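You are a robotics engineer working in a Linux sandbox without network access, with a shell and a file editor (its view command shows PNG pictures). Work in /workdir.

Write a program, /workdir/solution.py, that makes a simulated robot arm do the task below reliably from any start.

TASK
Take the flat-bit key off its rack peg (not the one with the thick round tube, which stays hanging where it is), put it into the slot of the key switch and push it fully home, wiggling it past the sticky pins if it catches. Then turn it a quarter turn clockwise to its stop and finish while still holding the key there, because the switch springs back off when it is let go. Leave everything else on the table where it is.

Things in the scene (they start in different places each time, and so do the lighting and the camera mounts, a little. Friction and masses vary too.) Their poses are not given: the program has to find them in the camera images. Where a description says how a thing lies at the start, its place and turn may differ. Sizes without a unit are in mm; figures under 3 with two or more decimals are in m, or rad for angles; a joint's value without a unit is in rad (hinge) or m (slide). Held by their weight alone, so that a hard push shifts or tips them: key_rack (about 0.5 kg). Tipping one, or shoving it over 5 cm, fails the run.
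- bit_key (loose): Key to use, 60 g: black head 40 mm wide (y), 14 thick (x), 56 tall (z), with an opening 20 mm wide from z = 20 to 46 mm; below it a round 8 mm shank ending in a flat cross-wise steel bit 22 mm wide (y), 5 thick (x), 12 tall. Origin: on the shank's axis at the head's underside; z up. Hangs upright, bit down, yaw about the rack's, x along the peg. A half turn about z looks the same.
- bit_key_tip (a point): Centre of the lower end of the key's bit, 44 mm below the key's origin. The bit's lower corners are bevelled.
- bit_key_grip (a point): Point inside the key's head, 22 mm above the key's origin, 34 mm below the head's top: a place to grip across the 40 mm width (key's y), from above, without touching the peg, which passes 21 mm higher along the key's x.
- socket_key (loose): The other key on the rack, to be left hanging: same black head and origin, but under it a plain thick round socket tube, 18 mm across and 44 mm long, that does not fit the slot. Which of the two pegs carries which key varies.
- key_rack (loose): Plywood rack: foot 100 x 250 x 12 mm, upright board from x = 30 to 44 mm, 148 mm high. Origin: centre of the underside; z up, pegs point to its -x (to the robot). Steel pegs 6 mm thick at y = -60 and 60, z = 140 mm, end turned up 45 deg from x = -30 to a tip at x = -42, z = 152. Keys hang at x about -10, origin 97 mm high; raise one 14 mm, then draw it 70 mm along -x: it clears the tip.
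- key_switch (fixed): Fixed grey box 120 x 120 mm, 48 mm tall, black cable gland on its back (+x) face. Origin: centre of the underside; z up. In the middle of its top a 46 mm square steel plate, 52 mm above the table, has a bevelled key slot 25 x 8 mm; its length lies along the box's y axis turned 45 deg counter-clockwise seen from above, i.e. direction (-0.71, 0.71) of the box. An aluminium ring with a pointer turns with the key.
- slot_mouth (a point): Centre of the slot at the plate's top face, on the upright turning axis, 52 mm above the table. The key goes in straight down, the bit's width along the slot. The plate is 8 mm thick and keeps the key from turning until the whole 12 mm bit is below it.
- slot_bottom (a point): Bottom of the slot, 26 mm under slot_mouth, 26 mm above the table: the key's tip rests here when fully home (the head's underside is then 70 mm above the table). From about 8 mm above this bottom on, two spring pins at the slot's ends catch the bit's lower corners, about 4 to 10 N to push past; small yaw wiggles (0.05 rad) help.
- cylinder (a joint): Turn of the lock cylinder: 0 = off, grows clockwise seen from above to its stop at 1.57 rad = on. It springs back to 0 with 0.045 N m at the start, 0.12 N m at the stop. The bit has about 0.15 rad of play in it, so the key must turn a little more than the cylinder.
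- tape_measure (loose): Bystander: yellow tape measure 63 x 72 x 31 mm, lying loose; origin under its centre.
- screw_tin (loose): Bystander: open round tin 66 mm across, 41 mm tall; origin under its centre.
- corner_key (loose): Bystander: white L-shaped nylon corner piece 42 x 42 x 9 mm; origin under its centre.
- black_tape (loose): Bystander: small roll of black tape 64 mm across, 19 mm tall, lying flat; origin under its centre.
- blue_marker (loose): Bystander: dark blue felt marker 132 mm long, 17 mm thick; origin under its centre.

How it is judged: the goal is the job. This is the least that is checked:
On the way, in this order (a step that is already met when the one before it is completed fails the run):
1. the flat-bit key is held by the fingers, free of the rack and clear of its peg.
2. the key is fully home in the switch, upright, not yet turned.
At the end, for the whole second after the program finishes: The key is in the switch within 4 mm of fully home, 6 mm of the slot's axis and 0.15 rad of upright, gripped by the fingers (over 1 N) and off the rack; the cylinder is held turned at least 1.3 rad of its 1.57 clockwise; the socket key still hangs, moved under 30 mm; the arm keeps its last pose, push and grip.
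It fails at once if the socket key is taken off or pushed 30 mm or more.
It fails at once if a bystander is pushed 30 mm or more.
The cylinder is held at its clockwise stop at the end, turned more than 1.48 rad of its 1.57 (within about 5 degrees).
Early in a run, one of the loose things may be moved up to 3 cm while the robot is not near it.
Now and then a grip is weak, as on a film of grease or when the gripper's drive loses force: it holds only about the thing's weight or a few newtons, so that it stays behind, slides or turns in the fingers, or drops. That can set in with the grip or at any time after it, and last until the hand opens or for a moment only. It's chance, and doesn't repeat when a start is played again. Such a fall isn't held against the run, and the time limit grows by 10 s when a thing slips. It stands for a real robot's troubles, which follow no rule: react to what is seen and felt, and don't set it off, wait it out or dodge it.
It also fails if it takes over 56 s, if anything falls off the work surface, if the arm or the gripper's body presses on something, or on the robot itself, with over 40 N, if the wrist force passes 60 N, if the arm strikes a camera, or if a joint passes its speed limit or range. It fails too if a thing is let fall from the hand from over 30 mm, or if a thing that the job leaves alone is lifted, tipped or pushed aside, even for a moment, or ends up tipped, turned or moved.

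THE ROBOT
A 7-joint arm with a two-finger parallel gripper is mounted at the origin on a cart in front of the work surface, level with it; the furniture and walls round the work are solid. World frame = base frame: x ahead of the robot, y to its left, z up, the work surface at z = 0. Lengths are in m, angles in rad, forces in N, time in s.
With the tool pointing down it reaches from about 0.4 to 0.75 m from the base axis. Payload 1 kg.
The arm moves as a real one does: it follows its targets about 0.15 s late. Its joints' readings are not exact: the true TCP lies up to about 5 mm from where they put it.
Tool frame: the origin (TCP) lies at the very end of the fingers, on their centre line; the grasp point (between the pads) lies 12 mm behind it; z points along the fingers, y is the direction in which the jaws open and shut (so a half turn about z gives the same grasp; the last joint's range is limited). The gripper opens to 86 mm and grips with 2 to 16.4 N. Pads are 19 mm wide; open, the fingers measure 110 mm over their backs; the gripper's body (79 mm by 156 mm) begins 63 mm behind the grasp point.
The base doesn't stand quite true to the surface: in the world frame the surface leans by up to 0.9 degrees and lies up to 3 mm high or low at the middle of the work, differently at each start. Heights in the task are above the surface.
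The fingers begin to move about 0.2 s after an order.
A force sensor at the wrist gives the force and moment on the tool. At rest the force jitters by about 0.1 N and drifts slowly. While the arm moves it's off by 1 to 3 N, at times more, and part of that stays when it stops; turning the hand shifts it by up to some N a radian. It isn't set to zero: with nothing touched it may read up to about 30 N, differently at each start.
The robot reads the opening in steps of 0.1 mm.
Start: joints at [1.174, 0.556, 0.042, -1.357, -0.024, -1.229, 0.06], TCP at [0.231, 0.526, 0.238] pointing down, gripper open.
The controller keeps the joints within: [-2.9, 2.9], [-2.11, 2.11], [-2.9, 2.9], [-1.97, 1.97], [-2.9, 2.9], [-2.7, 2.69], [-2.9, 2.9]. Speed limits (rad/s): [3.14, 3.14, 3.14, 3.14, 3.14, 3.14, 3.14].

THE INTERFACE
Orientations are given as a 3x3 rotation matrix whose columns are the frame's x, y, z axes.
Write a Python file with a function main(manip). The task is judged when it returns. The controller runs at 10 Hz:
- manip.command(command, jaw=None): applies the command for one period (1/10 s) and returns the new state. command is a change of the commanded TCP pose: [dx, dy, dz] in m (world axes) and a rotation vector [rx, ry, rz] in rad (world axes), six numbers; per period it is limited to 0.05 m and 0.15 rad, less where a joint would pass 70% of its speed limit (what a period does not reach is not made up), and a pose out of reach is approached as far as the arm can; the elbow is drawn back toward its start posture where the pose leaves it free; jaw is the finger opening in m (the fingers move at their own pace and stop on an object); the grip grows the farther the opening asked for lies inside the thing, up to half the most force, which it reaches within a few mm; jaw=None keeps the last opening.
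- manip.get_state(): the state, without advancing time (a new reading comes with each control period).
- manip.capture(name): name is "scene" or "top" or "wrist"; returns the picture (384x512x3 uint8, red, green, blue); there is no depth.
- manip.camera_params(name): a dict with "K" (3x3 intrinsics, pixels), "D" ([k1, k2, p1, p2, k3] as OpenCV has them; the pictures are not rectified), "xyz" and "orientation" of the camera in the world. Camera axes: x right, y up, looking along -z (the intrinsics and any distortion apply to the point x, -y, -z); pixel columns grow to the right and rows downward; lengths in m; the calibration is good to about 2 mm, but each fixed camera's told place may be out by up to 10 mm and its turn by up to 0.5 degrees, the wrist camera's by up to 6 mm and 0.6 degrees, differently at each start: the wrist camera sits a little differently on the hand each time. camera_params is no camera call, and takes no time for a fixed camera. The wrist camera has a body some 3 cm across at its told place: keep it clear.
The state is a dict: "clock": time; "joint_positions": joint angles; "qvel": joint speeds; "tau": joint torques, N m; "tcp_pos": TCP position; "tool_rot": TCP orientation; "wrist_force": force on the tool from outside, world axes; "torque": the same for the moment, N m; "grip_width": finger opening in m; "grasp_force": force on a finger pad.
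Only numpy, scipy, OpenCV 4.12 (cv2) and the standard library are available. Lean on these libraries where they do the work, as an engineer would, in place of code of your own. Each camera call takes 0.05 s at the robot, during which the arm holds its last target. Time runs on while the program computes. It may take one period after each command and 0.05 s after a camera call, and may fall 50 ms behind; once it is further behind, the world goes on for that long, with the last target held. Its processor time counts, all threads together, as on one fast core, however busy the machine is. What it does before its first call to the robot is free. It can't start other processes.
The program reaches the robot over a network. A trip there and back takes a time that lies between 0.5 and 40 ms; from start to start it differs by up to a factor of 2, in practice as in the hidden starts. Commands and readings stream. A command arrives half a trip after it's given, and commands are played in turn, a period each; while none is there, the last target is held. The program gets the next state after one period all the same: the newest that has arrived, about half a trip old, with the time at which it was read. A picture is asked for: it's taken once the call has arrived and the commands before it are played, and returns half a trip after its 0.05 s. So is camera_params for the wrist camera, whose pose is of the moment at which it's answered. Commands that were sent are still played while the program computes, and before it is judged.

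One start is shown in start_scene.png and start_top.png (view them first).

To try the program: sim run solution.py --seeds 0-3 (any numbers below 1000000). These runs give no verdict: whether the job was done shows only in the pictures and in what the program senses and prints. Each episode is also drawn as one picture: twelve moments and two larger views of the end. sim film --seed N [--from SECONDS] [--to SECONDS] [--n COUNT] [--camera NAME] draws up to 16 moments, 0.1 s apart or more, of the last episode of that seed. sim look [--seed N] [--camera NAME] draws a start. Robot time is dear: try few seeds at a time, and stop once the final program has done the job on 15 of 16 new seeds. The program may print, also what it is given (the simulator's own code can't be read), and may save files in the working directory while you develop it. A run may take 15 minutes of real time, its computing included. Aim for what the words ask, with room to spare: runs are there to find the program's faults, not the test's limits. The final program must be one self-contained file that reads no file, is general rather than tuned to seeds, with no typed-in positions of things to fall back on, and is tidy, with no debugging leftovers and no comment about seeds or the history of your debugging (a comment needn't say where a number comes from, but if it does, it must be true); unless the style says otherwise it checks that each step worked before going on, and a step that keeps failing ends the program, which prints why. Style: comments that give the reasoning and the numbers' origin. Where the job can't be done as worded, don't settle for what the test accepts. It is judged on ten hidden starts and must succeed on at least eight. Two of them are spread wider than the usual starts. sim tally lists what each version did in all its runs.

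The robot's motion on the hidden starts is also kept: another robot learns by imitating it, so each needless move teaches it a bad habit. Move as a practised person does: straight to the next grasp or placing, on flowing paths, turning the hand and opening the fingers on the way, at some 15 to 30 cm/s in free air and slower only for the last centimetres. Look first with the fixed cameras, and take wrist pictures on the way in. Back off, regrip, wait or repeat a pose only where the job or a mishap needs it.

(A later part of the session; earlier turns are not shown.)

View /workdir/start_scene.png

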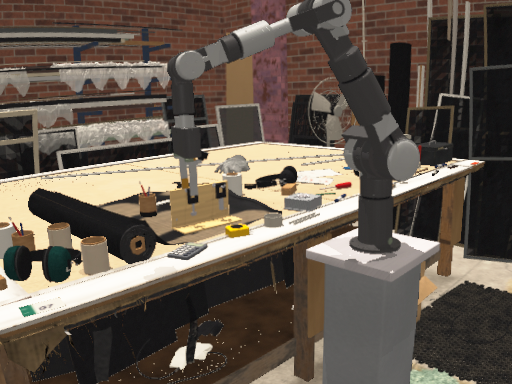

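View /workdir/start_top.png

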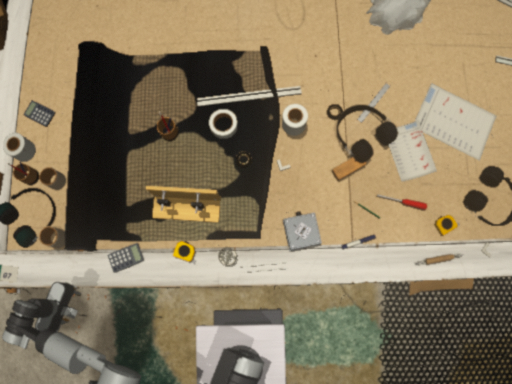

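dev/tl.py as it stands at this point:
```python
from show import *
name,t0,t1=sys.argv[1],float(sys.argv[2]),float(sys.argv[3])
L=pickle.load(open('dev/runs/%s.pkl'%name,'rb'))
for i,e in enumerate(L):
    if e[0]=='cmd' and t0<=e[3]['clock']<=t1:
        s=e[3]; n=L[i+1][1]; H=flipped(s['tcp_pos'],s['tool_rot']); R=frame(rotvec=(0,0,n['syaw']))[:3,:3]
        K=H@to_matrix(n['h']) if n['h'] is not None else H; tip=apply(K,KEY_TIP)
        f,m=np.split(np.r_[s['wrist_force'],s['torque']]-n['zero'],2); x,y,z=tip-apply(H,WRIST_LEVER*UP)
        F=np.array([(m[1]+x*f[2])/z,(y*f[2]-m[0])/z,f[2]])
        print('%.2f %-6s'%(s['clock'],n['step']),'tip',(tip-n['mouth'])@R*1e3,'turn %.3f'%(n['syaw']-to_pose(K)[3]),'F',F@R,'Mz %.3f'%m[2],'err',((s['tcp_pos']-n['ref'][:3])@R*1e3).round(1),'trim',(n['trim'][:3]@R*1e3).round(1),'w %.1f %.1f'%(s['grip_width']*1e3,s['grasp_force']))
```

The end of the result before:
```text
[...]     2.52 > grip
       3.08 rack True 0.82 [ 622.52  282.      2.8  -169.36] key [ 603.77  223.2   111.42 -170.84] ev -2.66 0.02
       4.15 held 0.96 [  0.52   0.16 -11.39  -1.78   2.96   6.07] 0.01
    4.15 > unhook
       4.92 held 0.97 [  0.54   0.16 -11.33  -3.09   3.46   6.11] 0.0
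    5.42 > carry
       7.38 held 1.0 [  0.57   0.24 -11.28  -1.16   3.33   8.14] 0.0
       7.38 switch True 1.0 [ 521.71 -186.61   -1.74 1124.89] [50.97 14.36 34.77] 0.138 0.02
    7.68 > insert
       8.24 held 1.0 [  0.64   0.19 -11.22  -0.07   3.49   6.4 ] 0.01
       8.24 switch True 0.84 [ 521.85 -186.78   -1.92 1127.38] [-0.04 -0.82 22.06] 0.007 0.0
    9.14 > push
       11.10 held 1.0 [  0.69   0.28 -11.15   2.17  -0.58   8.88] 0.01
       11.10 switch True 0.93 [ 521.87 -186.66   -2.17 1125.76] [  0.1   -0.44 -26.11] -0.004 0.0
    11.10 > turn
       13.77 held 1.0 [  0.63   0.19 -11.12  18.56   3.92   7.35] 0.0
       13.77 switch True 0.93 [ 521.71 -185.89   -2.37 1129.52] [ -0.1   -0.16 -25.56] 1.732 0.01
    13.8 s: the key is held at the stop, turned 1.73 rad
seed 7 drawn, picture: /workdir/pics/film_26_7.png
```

```bash
cd /workdir; python3 dev/tl.py c_6 12.4 18.3;echo; python3 dev/tl.py c_1 8 11.5; echo;  python3 dev/tl.py c_4 11.5 14
```

```bash
cd /workdir; sim film --seed 6 --from 13.5 --to 18.2 --n 16 --camera wrist
```

```text
12.43 turn   tip [ -0.03   0.7  -25.65] turn 0.599 F [ 0.68 -1.02  4.82] Mz -0.169 err [ 0.6  0.1 -0.3] trim [-3.5 -1.3 -7.9] w 40.0 8.2
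12.53 turn   tip [  0.09   0.85 -25.65] turn 0.706 F [ 0.45 -0.83  5.02] Mz -0.105 err [ 0.6  0.2 -0.4] trim [-3.5 -1.3 -7.9] w 40.0 8.2
12.63 turn   tip [  0.21   0.95 -25.62] turn 0.816 F [ 0.43 -0.75  4.97] Mz -0.107 err [ 0.8  0.3 -0.5] trim [-3.5 -1.3 -7.9] w 40.0 8.2
12.73 turn   tip [  0.33   1.04 -25.6 ] turn 0.928 F [ 0.54 -0.74  3.86] Mz -0.176 err [ 0.9  0.4 -0.7] trim [-3.5 -1.3 -7.9] w 40.0 8.2
12.83 turn   tip [  0.46   1.11 -25.57] turn 1.038 F [ 0.84 -0.6   4.  ] Mz -0.192 err [ 1.   0.5 -0.7] trim [-3.5 -1.3 -7.9] w 40.0 8.2
12.93 turn   tip [  0.56   1.17 -25.56] turn 1.148 F [ 0.94 -0.57  4.36] Mz -0.175 err [ 1.1  0.6 -0.8] trim [-3.5 -1.3 -7.9] w 40.0 8.2
13.03 turn   tip [  0.69   1.22 -25.56] turn 1.257 F [ 1.05 -0.57  2.48] Mz -0.145 err [ 1.2  0.7 -0.9] trim [-3.5 -1.3 -7.9] w 40.0 8.2
13.13 turn   tip [  0.84   1.25 -25.53] turn 1.362 F [ 1.09 -0.45  3.67] Mz -0.120 err [ 1.3  0.8 -0.8] trim [-3.5 -1.3 -7.9] w 40.0 8.2
13.23 turn   tip [  0.95   1.25 -25.53] turn 1.456 F [ 1.06 -0.43  3.93] Mz -0.079 err [ 1.3  0.8 -0.9] trim [-3.5 -1.3 -7.9] w 40.0 8.2
13.33 turn   tip [  1.03   1.27 -25.52] turn 1.530 F [ 1.09 -0.34  3.56] Mz -0.060 err [ 1.4  0.9 -0.9] trim [-3.5 -1.3 -7.9] w 40.0 8.2
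13.43 turn   tip [  1.08   1.24 -25.52] turn 1.584 F [ 1.13 -0.29  3.55] Mz -0.044 err [ 1.4  0.9 -1. ] trim [-3.5 -1.3 -7.9] w 40.0 8.2
13.53 turn   tip [  1.17   1.26 -25.5 ] turn 1.618 F [ 1.22 -0.38  3.07] Mz -0.020 err [ 1.5  0.9 -1. ] trim [-3.5 -1.3 -7.9] w 40.0 8.2
13.63 turn   tip [  1.06   1.11 -25.56] turn 1.611 F [1.41 1.45 9.44] Mz -0.057 err [ 1.6  0.7 -1. ] trim [-3.5 -1.3 -7.9] w 40.0 8.2
13.80 regrip tip [ -0.24   0.05 -25.85] turn 1.594 F [0.8  1.76 8.84] Mz -0.067 err [ 1.7  0.6 -1. ] trim [-3.5 -1.3 -7.9] w 40.0 8.2
13.90 regrip tip [ -0.22   0.08 -25.87] turn 1.589 F [0.87 1.75 9.14] Mz -0.058 err [ 1.7  0.7 -1. ] trim [-3.5 -1.3 -7.9] w 40.0 8.2
14.00 regrip tip [ -2.35   1.86 -28.51] turn 1.592 F [-0.26  0.36 -0.71] Mz -0.176 err [-0.3  2.3 -3.7] trim [-3.5 -1.3 -7.9] w 48.6 0.0
14.10 regrip tip [ -2.68   1.04 -27.84] turn 1.593 F [-0.13  0.37  0.86] Mz -0.179 err [-0.8  1.6 -3. ] trim [-3.5 -1.3 -7.9] w 61.4 0.0
14.20 regrip tip [ -1.97  -0.34 -27.64] turn 1.595 F [-0.19  0.48  1.17] Mz -0.167 err [ 0.5 -0.7  1.5] trim [-3.5 -1.3 -7.9] w 63.7 0.0
14.30 regrip tip [ -2.31   0.13 -28.31] turn 1.588 F [-0.2   0.47  1.01] Mz -0.187 err [ 0.1 -0.2  0.8] trim [-3.4 -1.7 -7.2] w 64.0 0.0
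14.40 regrip tip [ -2.55   0.91 -29.02] turn 1.563 F [-0.3   0.46  0.52] Mz -0.192 err [-0.2  0.5 -0.1] trim [-3.3 -1.8 -7.1] w 64.0 0.0
14.50 regrip tip [ -2.28   0.05 -28.31] turn 1.512 F [-0.17  0.44  0.86] Mz -0.219 err [-0.1 -0.2  0.4] trim [-3.3 -1.9 -7.4] w 64.0 0.0
14.60 regrip tip [ -2.34  -0.07 -28.21] turn 1.438 F [-0.26  0.42  0.6 ] Mz -0.255 err [-0.3 -0.3  0.3] trim [-3.4 -1.6 -7.7] w 64.0 0.0
14.70 regrip tip [ -2.35  -0.03 -28.22] turn 1.348 F [-0.23  0.38  0.85] Mz -0.261 err [-0.5 -0.3  0.1] trim [-3.3 -1.5 -7.8] w 64.0 0.0
14.80 regrip tip [ -2.25  -0.02 -28.09] turn 1.251 F [-0.23  0.36  0.54] Mz -0.290 err [-0.6 -0.2  0. ] trim [-3.2 -1.4 -7.9] w 64.0 0.0
14.90 regrip tip [ -2.07  -0.02 -27.94] turn 1.152 F [-0.16  0.29  0.79] Mz -0.300 err [-0.6 -0.2 -0. ] trim [-3.1 -1.3 -8. ] w 64.0 0.0
15.00 regrip tip [ -1.86  -0.03 -27.79] turn 1.052 F [-0.13  0.18  1.16] Mz -0.305 err [-0.6 -0.2 -0.1] trim [-3.  -1.2 -8. ] w 64.0 0.0
15.10 regrip tip [ -1.62   0.   -27.64] turn 0.953 F [-0.13  0.23  0.72] Mz -0.320 err [-0.5 -0.1 -0.1] trim [-2.9 -1.1 -8.1] w 64.0 0.0
15.20 regrip tip [ -1.41   0.02 -27.48] turn 0.853 F [-0.23  0.14  0.23] Mz -0.308 err [-0.5 -0.1 -0.2] trim [-2.9 -1.1 -8.1] w 64.0 0.0
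15.30 regrip tip [ -1.22   0.03 -27.29] turn 0.753 F [-0.14  0.1   0.69] Mz -0.290 err [-0.5 -0.1 -0.2] trim [-2.8 -1.  -8.2] w 64.0 0.0
15.40 regrip tip [ -1.05   0.03 -27.12] turn 0.653 F [-0.07  0.11  0.11] Mz -0.292 err [-0.5 -0.1 -0.2] trim [-2.7 -1.  -8.2] w 64.0 0.0
15.50 regrip tip [ -0.75  -0.11 -26.92] turn 0.553 F [-0.15  0.04  0.72] Mz -0.259 err [-0.3 -0.2 -0.2] trim [-2.7 -0.9 -8.2] w 64.0 0.0
15.60 regrip tip [ -0.38  -0.33 -26.73] turn 0.454 F [-0.07  0.07 -0.25] Mz -0.230 err [-0.1 -0.3 -0.3] trim [-2.7 -0.8 -8.3] w 64.0 0.0
15.70 regrip tip [  0.09  -0.61 -26.53] turn 0.354 F [0.   0.12 0.66] Mz -0.190 err [ 0.2 -0.5 -0.3] trim [-2.7 -0.7 -8.3] w 64.0 0.0
15.80 regrip tip [  0.34  -0.76 -26.32] turn 0.255 F [0.02 0.09 0.93] Mz -0.138 err [ 0.3 -0.6 -0.2] trim [-2.9 -0.4 -8.3] w 64.0 0.0
15.90 regrip tip [  0.23  -0.59 -26.14] turn 0.164 F [ 0.04  0.09 -0.61] Mz -0.091 err [ 0.2 -0.5 -0.2] trim [-3.1 -0.2 -8.3] w 64.0 0.0
16.00 regrip tip [  0.08  -0.47 -25.96] turn 0.091 F [0.07 0.01 0.97] Mz -0.062 err [ 0.  -0.4 -0.1] trim [-3.1 -0.1 -8.3] w 64.0 0.0
16.10 regrip tip [  0.02  -0.35 -25.85] turn 0.043 F [0.04 0.06 1.1 ] Mz -0.052 err [-0.  -0.3  0. ] trim [-3.1 -0.  -8.4] w 64.0 0.0
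16.20 regrip tip [ -0.23   0.13 -25.85] turn 0.017 F [ 0.03 -0.05  0.79] Mz -0.023 err [-0.2  0.1  0. ] trim [-3.1  0.1 -8.4] w 64.0 0.0
16.30 regrip tip [ -0.66   0.32 -25.83] turn 0.003 F [ 0.   -0.02 -0.4 ] Mz 0.025 err [-0.6  0.3  0. ] trim [-3.  -0.1 -8.4] w 64.0 0.0
16.40 regrip tip [ -0.1    1.88 -25.93] turn -0.004 F [ 0.02 -0.01 -0.13] Mz 0.031 err [-0.   1.7 -0.1] trim [-2.8 -0.2 -8.4] w 64.0 0.0
16.50 regrip tip [ -0.46   2.8  -25.74] turn -0.005 F [ 0.01  0.09 -0.47] Mz 0.034 err [-0.4  2.6  0.1] trim [-2.9 -0.9 -8.3] w 55.3 0.0
16.60 regrip tip [ -0.1    1.12 -24.52] turn -0.003 F [-0.03  0.03 -0.6 ] Mz 0.037 err [-0.1  1.1  1.3] trim [-2.7 -1.7 -8.4] w 38.4 0.0
16.70 regrip tip [  1.06  -0.47 -23.77] turn -0.002 F [ 0.07 -0.21 -0.03] Mz 0.032 err [ 1.  -0.3  2.1] trim [-2.7 -1.7 -9. ] w 26.8 0.1
16.80 regrip tip [  1.3   -0.86 -24.33] turn -0.002 F [-0.04  0.36  2.51] Mz 0.076 err [ 1.2 -0.7  1.5] trim [-3.2 -1.3 -9.7] w 25.3 2.2
16.90 regrip tip [  1.17  -0.68 -25.38] turn -0.002 F [0.07 0.22 5.08] Mz 0.097 err [ 1.1 -0.6  0.5] trim [-3.6 -1.1 -9.9] w 25.0 2.3
17.00 regrip tip [  0.95  -0.73 -25.87] turn -0.002 F [ 0.02 -0.13  4.68] Mz 0.102 err [ 1.  -0.7 -0. ] trim [-3.8 -1.  -9.9] w 25.0 2.3
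17.10 regrip tip [  0.85  -0.76 -25.85] turn -0.001 F [ 0.22 -0.31  4.58] Mz 0.096 err [ 0.8 -0.7  0. ] trim [-4.  -0.8 -9.8] w 25.0 2.4
17.20 regrip tip [  0.82  -0.71 -25.84] turn -0.001 F [ 0.4  -0.49  4.15] Mz 0.096 err [ 0.8 -0.6  0. ] trim [-4.3 -0.6 -9.9] w 25.0 2.5
17.30 regrip tip [  0.76  -0.64 -25.84] turn -0.001 F [ 0.51 -0.63  4.21] Mz 0.102 err [ 0.7 -0.6  0. ] trim [-4.5 -0.4 -9.9] w 25.0 2.5
17.40 regrip tip [  0.77  -0.62 -25.81] turn -0.001 F [ 0.57 -0.77  3.93] Mz 0.097 err [ 0.7 -0.5  0.1] trim [-4.7 -0.3 -9.9] w 25.0 2.6
17.50 regrip tip [ -0.73   2.05 -27.46] turn 0.002 F [-0.08  0.17 -0.62] Mz 0.029 err [-0.6  1.8 -1.6] trim [-4.8 -0.1 -9.9] w 33.7 0.0
17.60 regrip tip [ -1.07   1.57 -27.74] turn 0.002 F [ 0.13 -0.07 -0.25] Mz 0.029 err [-0.9  1.4 -1.9] trim [-4.4 -1.1 -9.1] w 50.7 0.0
17.70 regrip tip [ -1.72   1.74 -27.79] turn 0.002 F [ 0.02  0.08 -0.99] Mz 0.017 err [-1.5  1.5 -1.9] trim [-4.1 -1.3 -8.6] w 62.2 0.0
17.80 regrip tip [ -0.85   0.67 -26.84] turn 0.001 F [ 0.04 -0.03 -0.21] Mz 0.031 err [ 0.6 -0.8  0.7] trim [-3.7 -1.7 -8.2] w 63.7 0.0
17.90 regrip tip [ -1.01   0.89 -27.03] turn 0.002 F [-0.   -0.02  0.63] Mz 0.010 err [ 0.1 -0.2  0.1] trim [-3.6 -1.7 -8. ] w 64.0 0.0
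18.00 regrip tip [ -1.46   1.33 -27.46] turn 0.002 F [-0.08  0.1  -0.12] Mz -0.014 err [-0.8  0.6 -1. ] trim [-3.6 -1.7 -8. ] w 64.0 0.0
18.10 regrip tip [ -0.77   0.62 -26.77] turn 0.001 F [-0.01  0.02  0.13] Mz -0.001 err [-0.5  0.4 -0.7] trim [-3.6 -1.7 -8. ] w 55.3 0.0
18.20 regrip tip [ -0.21  -0.44 -26.08] turn 0.000 F [-0.26 -0.3  -3.34] Mz 0.012 err [-0.2 -0.4 -0.2] trim [-3.6 -1.6 -8.1] w 40.0 8.2

8.03 insert tip [ 0.96  2.3  27.37] turn 0.001 F [-0.07 -0.28 -1.15] Mz -0.005 err [1.  2.3 2.4] trim [-0.8  1.2 -5.9] w 40.0 8.2
8.12 insert tip [-0.05  1.73 25.64] turn -0.000 F [-0.06 -0.22 -1.23] Mz 0.001 err [0.1 1.6 3.1] trim [-0.9  1.  -5.7] w 40.0 8.2
8.22 insert tip [ 0.61  0.69 23.84] turn -0.001 F [-0.03 -0.2  -1.48] Mz -0.001 err [0.6 0.6 3.8] trim [-0.8  0.5 -5.6] w 40.0 8.2
8.39 insert tip [ 2.45 -0.69 20.98] turn -0.005 F [-0.04 -0.13 -1.22] Mz -0.003 err [ 2.  -0.7  3.9] trim [-1.1  0.5 -5.6] w 40.0 8.2
8.49 insert tip [ 3.46 -1.93 19.96] turn -0.006 F [ 0.07 -0.29 -1.23] Mz -0.001 err [ 2.9 -1.8  5.4] trim [-1.9  0.8 -6.1] w 40.0 8.2
8.59 insert tip [ 2.46 -0.55 16.69] turn -0.006 F [-0.04 -0.14 -1.61] Mz -0.000 err [ 2.  -0.5  4.5] trim [-2.6  1.4 -6.4] w 40.0 8.2
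8.69 insert tip [ 1.3   0.79 13.16] turn -0.006 F [-0.07 -0.13 -1.76] Mz -0.001 err [1.1 0.7 3.3] trim [-3.   1.3 -6.4] w 40.0 8.2
8.79 insert tip [ 0.52  1.03 10.56] turn -0.005 F [ 0.02 -0.11 -1.51] Mz 0.003 err [0.4 0.9 2.9] trim [-3.   0.9 -6.2] w 40.0 8.2
8.89 insert tip [-1.33 -0.08  8.47] turn -0.002 F [-0.02 -0.25 -1.54] Mz -0.007 err [-1.3 -0.1  3.1] trim [-3.1  0.7 -6. ] w 40.0 8.2
8.99 insert tip [-1.99 -0.63  6.45] turn -0.000 F [-0.09 -0.18 -1.56] Mz 0.005 err [-1.9 -0.6  3.5] trim [-2.4  1.  -5.9] w 40.0 8.2
9.09 insert tip [-2.05 -0.8   4.17] turn 0.002 F [-0.05 -0.19 -1.55] Mz -0.001 err [-1.9 -0.8  3.7] trim [-1.8  1.2 -5.8] w 40.0 8.2
9.19 push   tip [-2.   -0.77  1.71] turn 0.003 F [0.04 0.03 0.73] Mz 0.004 err [-1.9 -0.8  3.2] trim [-1.3  1.4 -5.8] w 40.0 8.2
9.29 push   tip [-1.69 -0.59 -0.3 ] turn 0.004 F [-0.08  0.58  3.77] Mz 0.002 err [-1.6 -0.6  3. ] trim [-0.8  1.6 -5.8] w 40.0 8.2
9.39 push   tip [-1.26 -1.01 -1.79] turn 0.004 F [ 0.13 -0.19 -0.54] Mz 0.006 err [ 0.4 -0.4 -4.5] trim [-0.4  1.7 -5.8] w 40.0 8.2
9.49 push   tip [-1.11  0.04 -1.31] turn 0.004 F [ 0.13 -0.02  0.25] Mz -0.012 err [ 0.6  0.6 -4. ] trim [-0.4  1.7 -5.8] w 40.0 8.2
9.66 push   tip [-1.78  2.43 -1.15] turn 0.003 F [1.13 0.1  0.34] Mz -0.005 err [ 0.2  2.6 -4.5] trim [-0.4  1.7 -5.8] w 40.0 8.2
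9.76 push   tip [-1.99  2.55 -0.81] turn 0.003 F [ 1.53 -0.05 -0.01] Mz 0.007 err [-0.2  2.6 -4.6] trim [-0.5  0.6 -4.2] w 40.0 8.2
9.86 push   tip [-3.16  2.42  1.33] turn 0.004 F [-0.12  0.1   0.24] Mz -0.009 err [-1.6  2.3 -3. ] trim [-0.5 -0.1 -3.3] w 40.0 8.2
9.96 push   tip [-2.88  0.14  4.22] turn 0.005 F [-0.06 -0.04 -0.12] Mz -0.007 err [-1.7  0.2 -0.6] trim [ 0.  -0.7 -3.2] w 40.0 8.2
10.06 push   tip [-0.8  -0.71  6.29] turn 0.003 F [0.17 0.07 0.5 ] Mz -0.004 err [ 0.1 -0.6  1.3] trim [ 0.4 -0.4 -3.6] w 40.0 8.2
10.16 push   tip [-1.11 -1.68  6.86] turn 0.002 F [-0.06  0.02  0.55] Mz 0.004 err [-0.2 -1.5  1.9] trim [-0.1 -0.2 -4.3] w 40.0 8.2
10.26 push   tip [-0.67 -1.34  6.88] turn 0.000 F [0.01 0.12 0.37] Mz -0.006 err [ 0.2 -1.1  1.9] trim [ 0.1  0.3 -4.8] w 40.0 8.2
10.36 push   tip [-0.8  -1.49  6.91] turn -0.000 F [0.03 0.05 0.3 ] Mz 0.001 err [ 0.1 -1.3  1.9] trim [ 0.   0.6 -5.3] w 40.0 8.2
10.46 push   tip [-0.89 -1.59  6.91] turn -0.000 F [-0.03  0.03  0.34] Mz -0.002 err [ 0.  -1.4  1.9] trim [-0.1  0.9 -5.8] w 40.0 8.2
10.56 push   tip [-0.59 -1.32  6.89] turn -0.001 F [0.1  0.09 0.03] Mz -0.005 err [ 0.3 -1.1  3.8] trim [-0.   1.4 -6.3] w 40.0 8.2
10.66 push   tip [-1.06 -1.67  6.91] turn -0.000 F [-0.05  0.02  0.27] Mz 0.008 err [-0.1 -1.5  5.8] trim [-0.2  1.6 -6.3] w 40.0 8.2
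10.76 push   tip [ 0.39 -1.98  5.96] turn -0.001 F [0.07 0.01 0.02] Mz -0.007 err [ 1.2 -1.7  6.7] trim [-0.   2.  -6.3] w 40.0 8.2
10.86 push   tip [ 0.88 -1.16  2.77] turn -0.001 F [-0.    0.08  0.35] Mz 0.006 err [ 1.7 -1.1  5.5] trim [-0.6  2.5 -6.3] w 40.0 8.2
10.96 push   tip [ 1.11 -1.06  0.3 ] turn -0.001 F [ 0.02 -0.05  1.2 ] Mz 0.002 err [ 1.9 -1.   4.9] trim [-1.1  2.7 -6.3] w 40.0 8.2
11.06 push   tip [-0.32  0.54 -2.99] turn -0.001 F [0.02 0.01 0.4 ] Mz 0.013 err [0.7 0.4 3.4] trim [-1.6  2.9 -6.3] w 40.0 8.2
11.16 push   tip [-0.81  1.41 -5.43] turn -0.001 F [ 0.03  0.04 -0.18] Mz -0.005 err [0.2 1.2 2.8] trim [-1.5  2.6 -6.3] w 40.0 8.2
11.26 push   tip [-0.51  1.5  -7.47] turn -0.001 F [-0.02 -0.34  0.48] Mz 0.004 err [0.5 1.3 2.8] trim [-1.5  2.1 -6.3] w 40.0 8.2
11.36 push   tip [-0.03  1.51 -9.51] turn -0.002 F [-0.02 -0.57  0.43] Mz -0.007 err [1.  1.4 2.6] trim [-1.8  1.8 -6.3] w 40.0 8.2
11.46 push   tip [ -0.16   1.49 -11.58] turn -0.002 F [-0.21 -0.79  0.5 ] Mz -0.002 err [0.9 1.4 2.4] trim [-2.1  1.4 -6.3] w 40.0 8.2

11.59 turn   tip [ -0.35   1.64 -29.04] turn 0.178 F [ 0.39 -2.31  2.09] Mz 0.062 err [-1.3  1.7 -2.1] trim [-0.1  1.4 -0.4] w 40.1 8.2
11.69 turn   tip [ -0.2    1.74 -29.05] turn 0.278 F [ 0.42 -1.73  3.01] Mz 0.074 err [-1.3  2.  -2.1] trim [-0.1  1.4 -0.4] w 40.1 8.2
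11.79 turn   tip [ -0.13   1.87 -29.04] turn 0.384 F [ 0.4  -1.68  3.74] Mz 0.079 err [-1.2  2.3 -2.1] trim [-0.1  1.4 -0.4] w 40.1 8.2
11.89 turn   tip [  0.01   2.03 -29.05] turn 0.493 F [ 0.51 -1.68  4.55] Mz 0.096 err [-1.1  2.7 -2.1] trim [-0.1  1.4 -0.4] w 40.1 8.2
11.99 turn   tip [  0.22   1.99 -29.03] turn 0.602 F [ 0.58 -1.4   4.2 ] Mz 0.136 err [-1.   2.9 -2.2] trim [-0.1  1.4 -0.4] w 40.1 8.1
12.09 turn   tip [  0.49   1.87 -29.02] turn 0.711 F [ 0.71 -1.4   4.07] Mz 0.189 err [-0.7  3.  -2.3] trim [-0.1  1.4 -0.4] w 40.1 8.1
12.19 turn   tip [  0.69   1.81 -28.99] turn 0.820 F [ 0.8  -1.38  3.73] Mz 0.221 err [-0.6  3.1 -2.4] trim [-0.1  1.4 -0.4] w 40.1 8.1
12.29 turn   tip [  0.86   1.78 -28.99] turn 0.930 F [ 0.87 -1.32  2.65] Mz 0.221 err [-0.4  3.3 -2.4] trim [-0.1  1.4 -0.4] w 40.1 8.1
12.39 turn   tip [  1.02   1.82 -28.99] turn 1.042 F [ 0.91 -1.08  3.87] Mz 0.187 err [-0.3  3.5 -2.4] trim [-0.1  1.4 -0.4] w 40.1 8.1
12.49 turn   tip [  1.2    1.75 -28.98] turn 1.152 F [ 1.03 -1.02  3.28] Mz 0.206 err [-0.1  3.5 -2.5] trim [-0.1  1.4 -0.4] w 40.1 8.1
12.59 turn   tip [  1.42   1.66 -28.99] turn 1.261 F [ 1.19 -0.82  3.51] Mz 0.224 err [ 0.1  3.6 -2.5] trim [-0.1  1.4 -0.4] w 40.1 8.1
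12.69 turn   tip [  1.58   1.46 -28.98] turn 1.366 F [ 1.12 -0.71  3.97] Mz 0.250 err [ 0.2  3.5 -2.5] trim [-0.1  1.4 -0.4] w 40.1 8.1
12.79 turn   tip [  1.71   1.26 -28.99] turn 1.459 F [ 1.14 -0.65  4.19] Mz 0.263 err [ 0.4  3.4 -2.6] trim [-0.1  1.4 -0.4] w 40.1 8.1
12.89 turn   tip [  1.85   1.13 -28.99] turn 1.534 F [ 1.16 -0.6   3.91] Mz 0.263 err [ 0.5  3.3 -2.7] trim [-0.1  1.4 -0.4] w 40.1 8.1
12.99 turn   tip [  1.9    1.03 -28.99] turn 1.587 F [ 1.12 -0.65  3.76] Mz 0.286 err [ 0.6  3.3 -2.8] trim [-0.1  1.4 -0.4] w 40.1 8.1
13.09 turn   tip [  1.98   1.01 -28.98] turn 1.625 F [ 1.28 -0.7   3.61] Mz 0.299 err [ 0.6  3.3 -2.8] trim [-0.1  1.4 -0.4] w 40.1 8.1
13.19 turn   tip [  2.     1.   -28.97] turn 1.657 F [ 1.27 -0.78  3.45] Mz 0.307 err [ 0.6  3.4 -2.9] trim [-0.1  1.4 -0.4] w 40.1 8.1
13.29 turn   tip [  1.93   0.87 -28.97] turn 1.685 F [ 2.18 -0.67  2.77] Mz 0.302 err [ 0.5  3.4 -2.9] trim [-0.1  1.4 -0.4] w 40.1 8.1
13.39 turn   tip [  1.89   0.67 -29.02] turn 1.709 F [ 1.18 -0.19  3.61] Mz 0.315 err [ 0.3  3.2 -2.9] trim [-0.1  1.4 -0.4] w 40.1 8.1
13.49 turn   tip [  1.61   0.16 -29.05] turn 1.733 F [0.73 0.21 4.53] Mz 0.376 err [ 0.   2.7 -3. ] trim [-0.1  1.4 -0.4] w 40.1 8.2
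13.59 turn   tip [  1.43  -0.19 -29.15] turn 1.757 F [0.63 0.58 5.64] Mz 0.495 err [-0.2  2.3 -3.2] trim [-0.1  1.4 -0.4] w 40.1 8.3
13.69 turn   tip [  1.49  -0.1  -29.13] turn 1.778 F [0.12 0.73 2.74] Mz 0.538 err [-0.2  2.3 -3.2] trim [-0.1  1.4 -0.4] w 40.2 8.4
13.79 turn   tip [  1.51  -0.28 -29.09] turn 1.776 F [-0.4   1.94 -0.93] Mz 0.535 err [-0.2  2.1 -3.2] trim [-0.1  1.4 -0.4] w 40.2 8.4
```

```text
picture: /workdir/pics/part_0_6.png
```

View /workdir/pics/part_0_6.png

```bash
cd /workdir; python3 dev/tl.py c_4 10.2 11.6;  python3 dev/tl.py c_6 11.3 12.4
```

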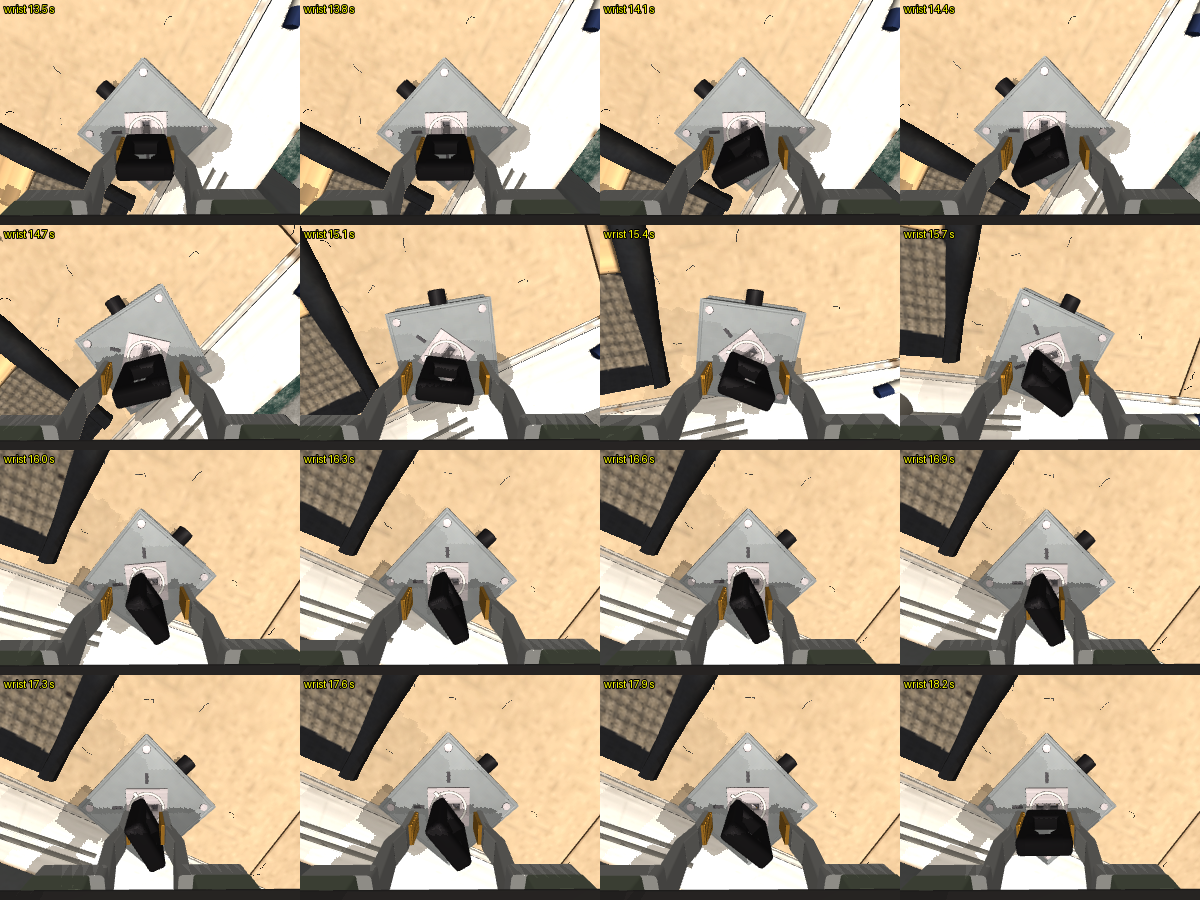

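```text
10.22 push   tip [  0.48  -0.25 -18.24] turn 0.001 F [ 0.75 -0.41  1.85] Mz -0.010 err [ 0.4 -0.5  3. ] trim [-0.1  1.4 -0.4] w 40.0 8.2
10.32 push   tip [  0.49  -0.37 -18.7 ] turn 0.001 F [0.68 1.05 5.25] Mz -0.000 err [ 0.3 -0.6  4.2] trim [-0.1  1.4 -0.4] w 40.0 8.2
10.43 push   tip [  0.49  -0.96 -19.91] turn 0.001 F [0.58 0.97 5.83] Mz -0.010 err [ 0.2 -1.2  4.1] trim [-0.1  1.4 -0.4] w 40.0 8.2
10.53 push   tip [  0.48  -0.86 -21.69] turn 0.001 F [0.64 0.55 5.21] Mz -0.003 err [ 0.1 -1.3  3.4] trim [-0.1  1.4 -0.4] w 40.0 8.2
10.62 push   tip [  0.5   -0.55 -23.69] turn 0.001 F [ 0.62 -0.17  4.1 ] Mz -0.004 err [-0.  -1.1  2.6] trim [-0.1  1.4 -0.4] w 40.0 8.2
10.72 push   tip [  0.53  -0.51 -24.93] turn 0.001 F [ 0.64 -0.3   4.88] Mz -0.002 err [-0.  -1.   2.7] trim [-0.1  1.4 -0.4] w 40.0 8.2
10.82 push   tip [  0.53  -0.54 -25.97] turn 0.001 F [0.64 0.1  6.94] Mz -0.006 err [-0.1 -1.   2.9] trim [-0.1  1.4 -0.4] w 40.0 8.2
10.93 push   tip [  0.53  -0.56 -26.02] turn 0.001 F [ 0.55  0.93 10.2 ] Mz -0.001 err [-0.1 -1.   3.7] trim [-0.1  1.4 -0.4] w 40.0 8.2
11.03 push   tip [  0.55  -0.78 -26.11] turn 0.001 F [ 0.61  1.26 12.65] Mz 0.001 err [-0.1 -1.2  1.9] trim [-0.1  1.4 -0.4] w 40.0 8.2
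11.19 turn   tip [  0.11  -0.33 -25.82] turn 0.005 F [ 0.71  0.66 12.02] Mz 0.009 err [-0.2 -1.2  1.2] trim [-0.1  1.4 -0.4] w 40.0 8.2
11.29 turn   tip [ -0.25   0.23 -27.56] turn 0.011 F [ 0.05 -2.7   0.86] Mz -0.022 err [-0.5 -0.8 -1.3] trim [-0.1  1.4 -0.4] w 40.1 6.1
11.39 turn   tip [ -0.67   1.1  -29.02] turn 0.041 F [ 0.79 -3.57 -0.08] Mz -0.015 err [-1.1  0.3 -2.6] trim [-0.1  1.4 -0.4] w 40.2 8.2
11.49 turn   tip [ -0.49   1.39 -29.02] turn 0.097 F [ 0.48 -3.07  0.5 ] Mz 0.014 err [-1.2  1.1 -2.3] trim [-0.1  1.4 -0.4] w 40.1 8.2
11.59 turn   tip [ -0.35   1.64 -29.04] turn 0.178 F [ 0.39 -2.31  2.09] Mz 0.062 err [-1.3  1.7 -2.1] trim [-0.1  1.4 -0.4] w 40.1 8.2
11.36 push   tip [  0.33  -0.27 -26.03] turn 0.001 F [-1.14  1.62 11.09] Mz 0.017 err [ 1.1 -1.2  4.1] trim [-3.5 -1.3 -7.9] w 40.0 8.2
11.46 push   tip [  0.37  -0.33 -26.07] turn 0.001 F [-1.22  2.3  13.57] Mz 0.018 err [ 1.1 -1.3  2. ] trim [-3.5 -1.3 -7.9] w 40.0 8.2
11.63 turn   tip [ -0.13  -0.19 -25.82] turn 0.003 F [-1.07  2.06 12.68] Mz 0.013 err [ 1.3 -1.6  1.2] trim [-3.5 -1.3 -7.9] w 40.0 8.2
11.73 turn   tip [ -0.15  -0.19 -25.8 ] turn 0.009 F [-0.73  1.33 11.01] Mz 0.027 err [ 1.4 -1.8  0.4] trim [-3.5 -1.3 -7.9] w 40.0 8.2
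11.83 turn   tip [ -0.21  -0.12 -25.78] turn 0.037 F [ 0.53 -0.69  6.49] Mz 0.022 err [ 1.4 -1.8 -0.2] trim [-3.5 -1.3 -7.9] w 40.0 8.2
11.93 turn   tip [ -0.25   0.1  -25.71] turn 0.093 F [ 1.39 -2.48  3.52] Mz -0.023 err [ 1.3 -1.6 -0.4] trim [-3.5 -1.3 -7.9] w 40.0 8.2
12.03 turn   tip [ -0.22   0.25 -25.68] turn 0.174 F [ 1.41 -2.95  1.25] Mz -0.025 err [ 1.1 -1.2 -0.4] trim [-3.5 -1.3 -7.9] w 40.0 8.2
12.13 turn   tip [ -0.22   0.38 -25.68] turn 0.274 F [ 1.33 -2.61  2.18] Mz -0.074 err [ 0.8 -0.7 -0.3] trim [-3.5 -1.3 -7.9] w 40.0 8.2
12.23 turn   tip [ -0.19   0.54 -25.68] turn 0.381 F [ 1.11 -2.14  3.01] Mz -0.114 err [ 0.7 -0.3 -0.2] trim [-3.5 -1.3 -7.9] w 40.0 8.2
12.33 turn   tip [ -0.09   0.63 -25.66] turn 0.489 F [ 0.81 -1.53  3.88] Mz -0.138 err [ 0.6 -0.1 -0.2] trim [-3.5 -1.3 -7.9] w 40.0 8.2
```

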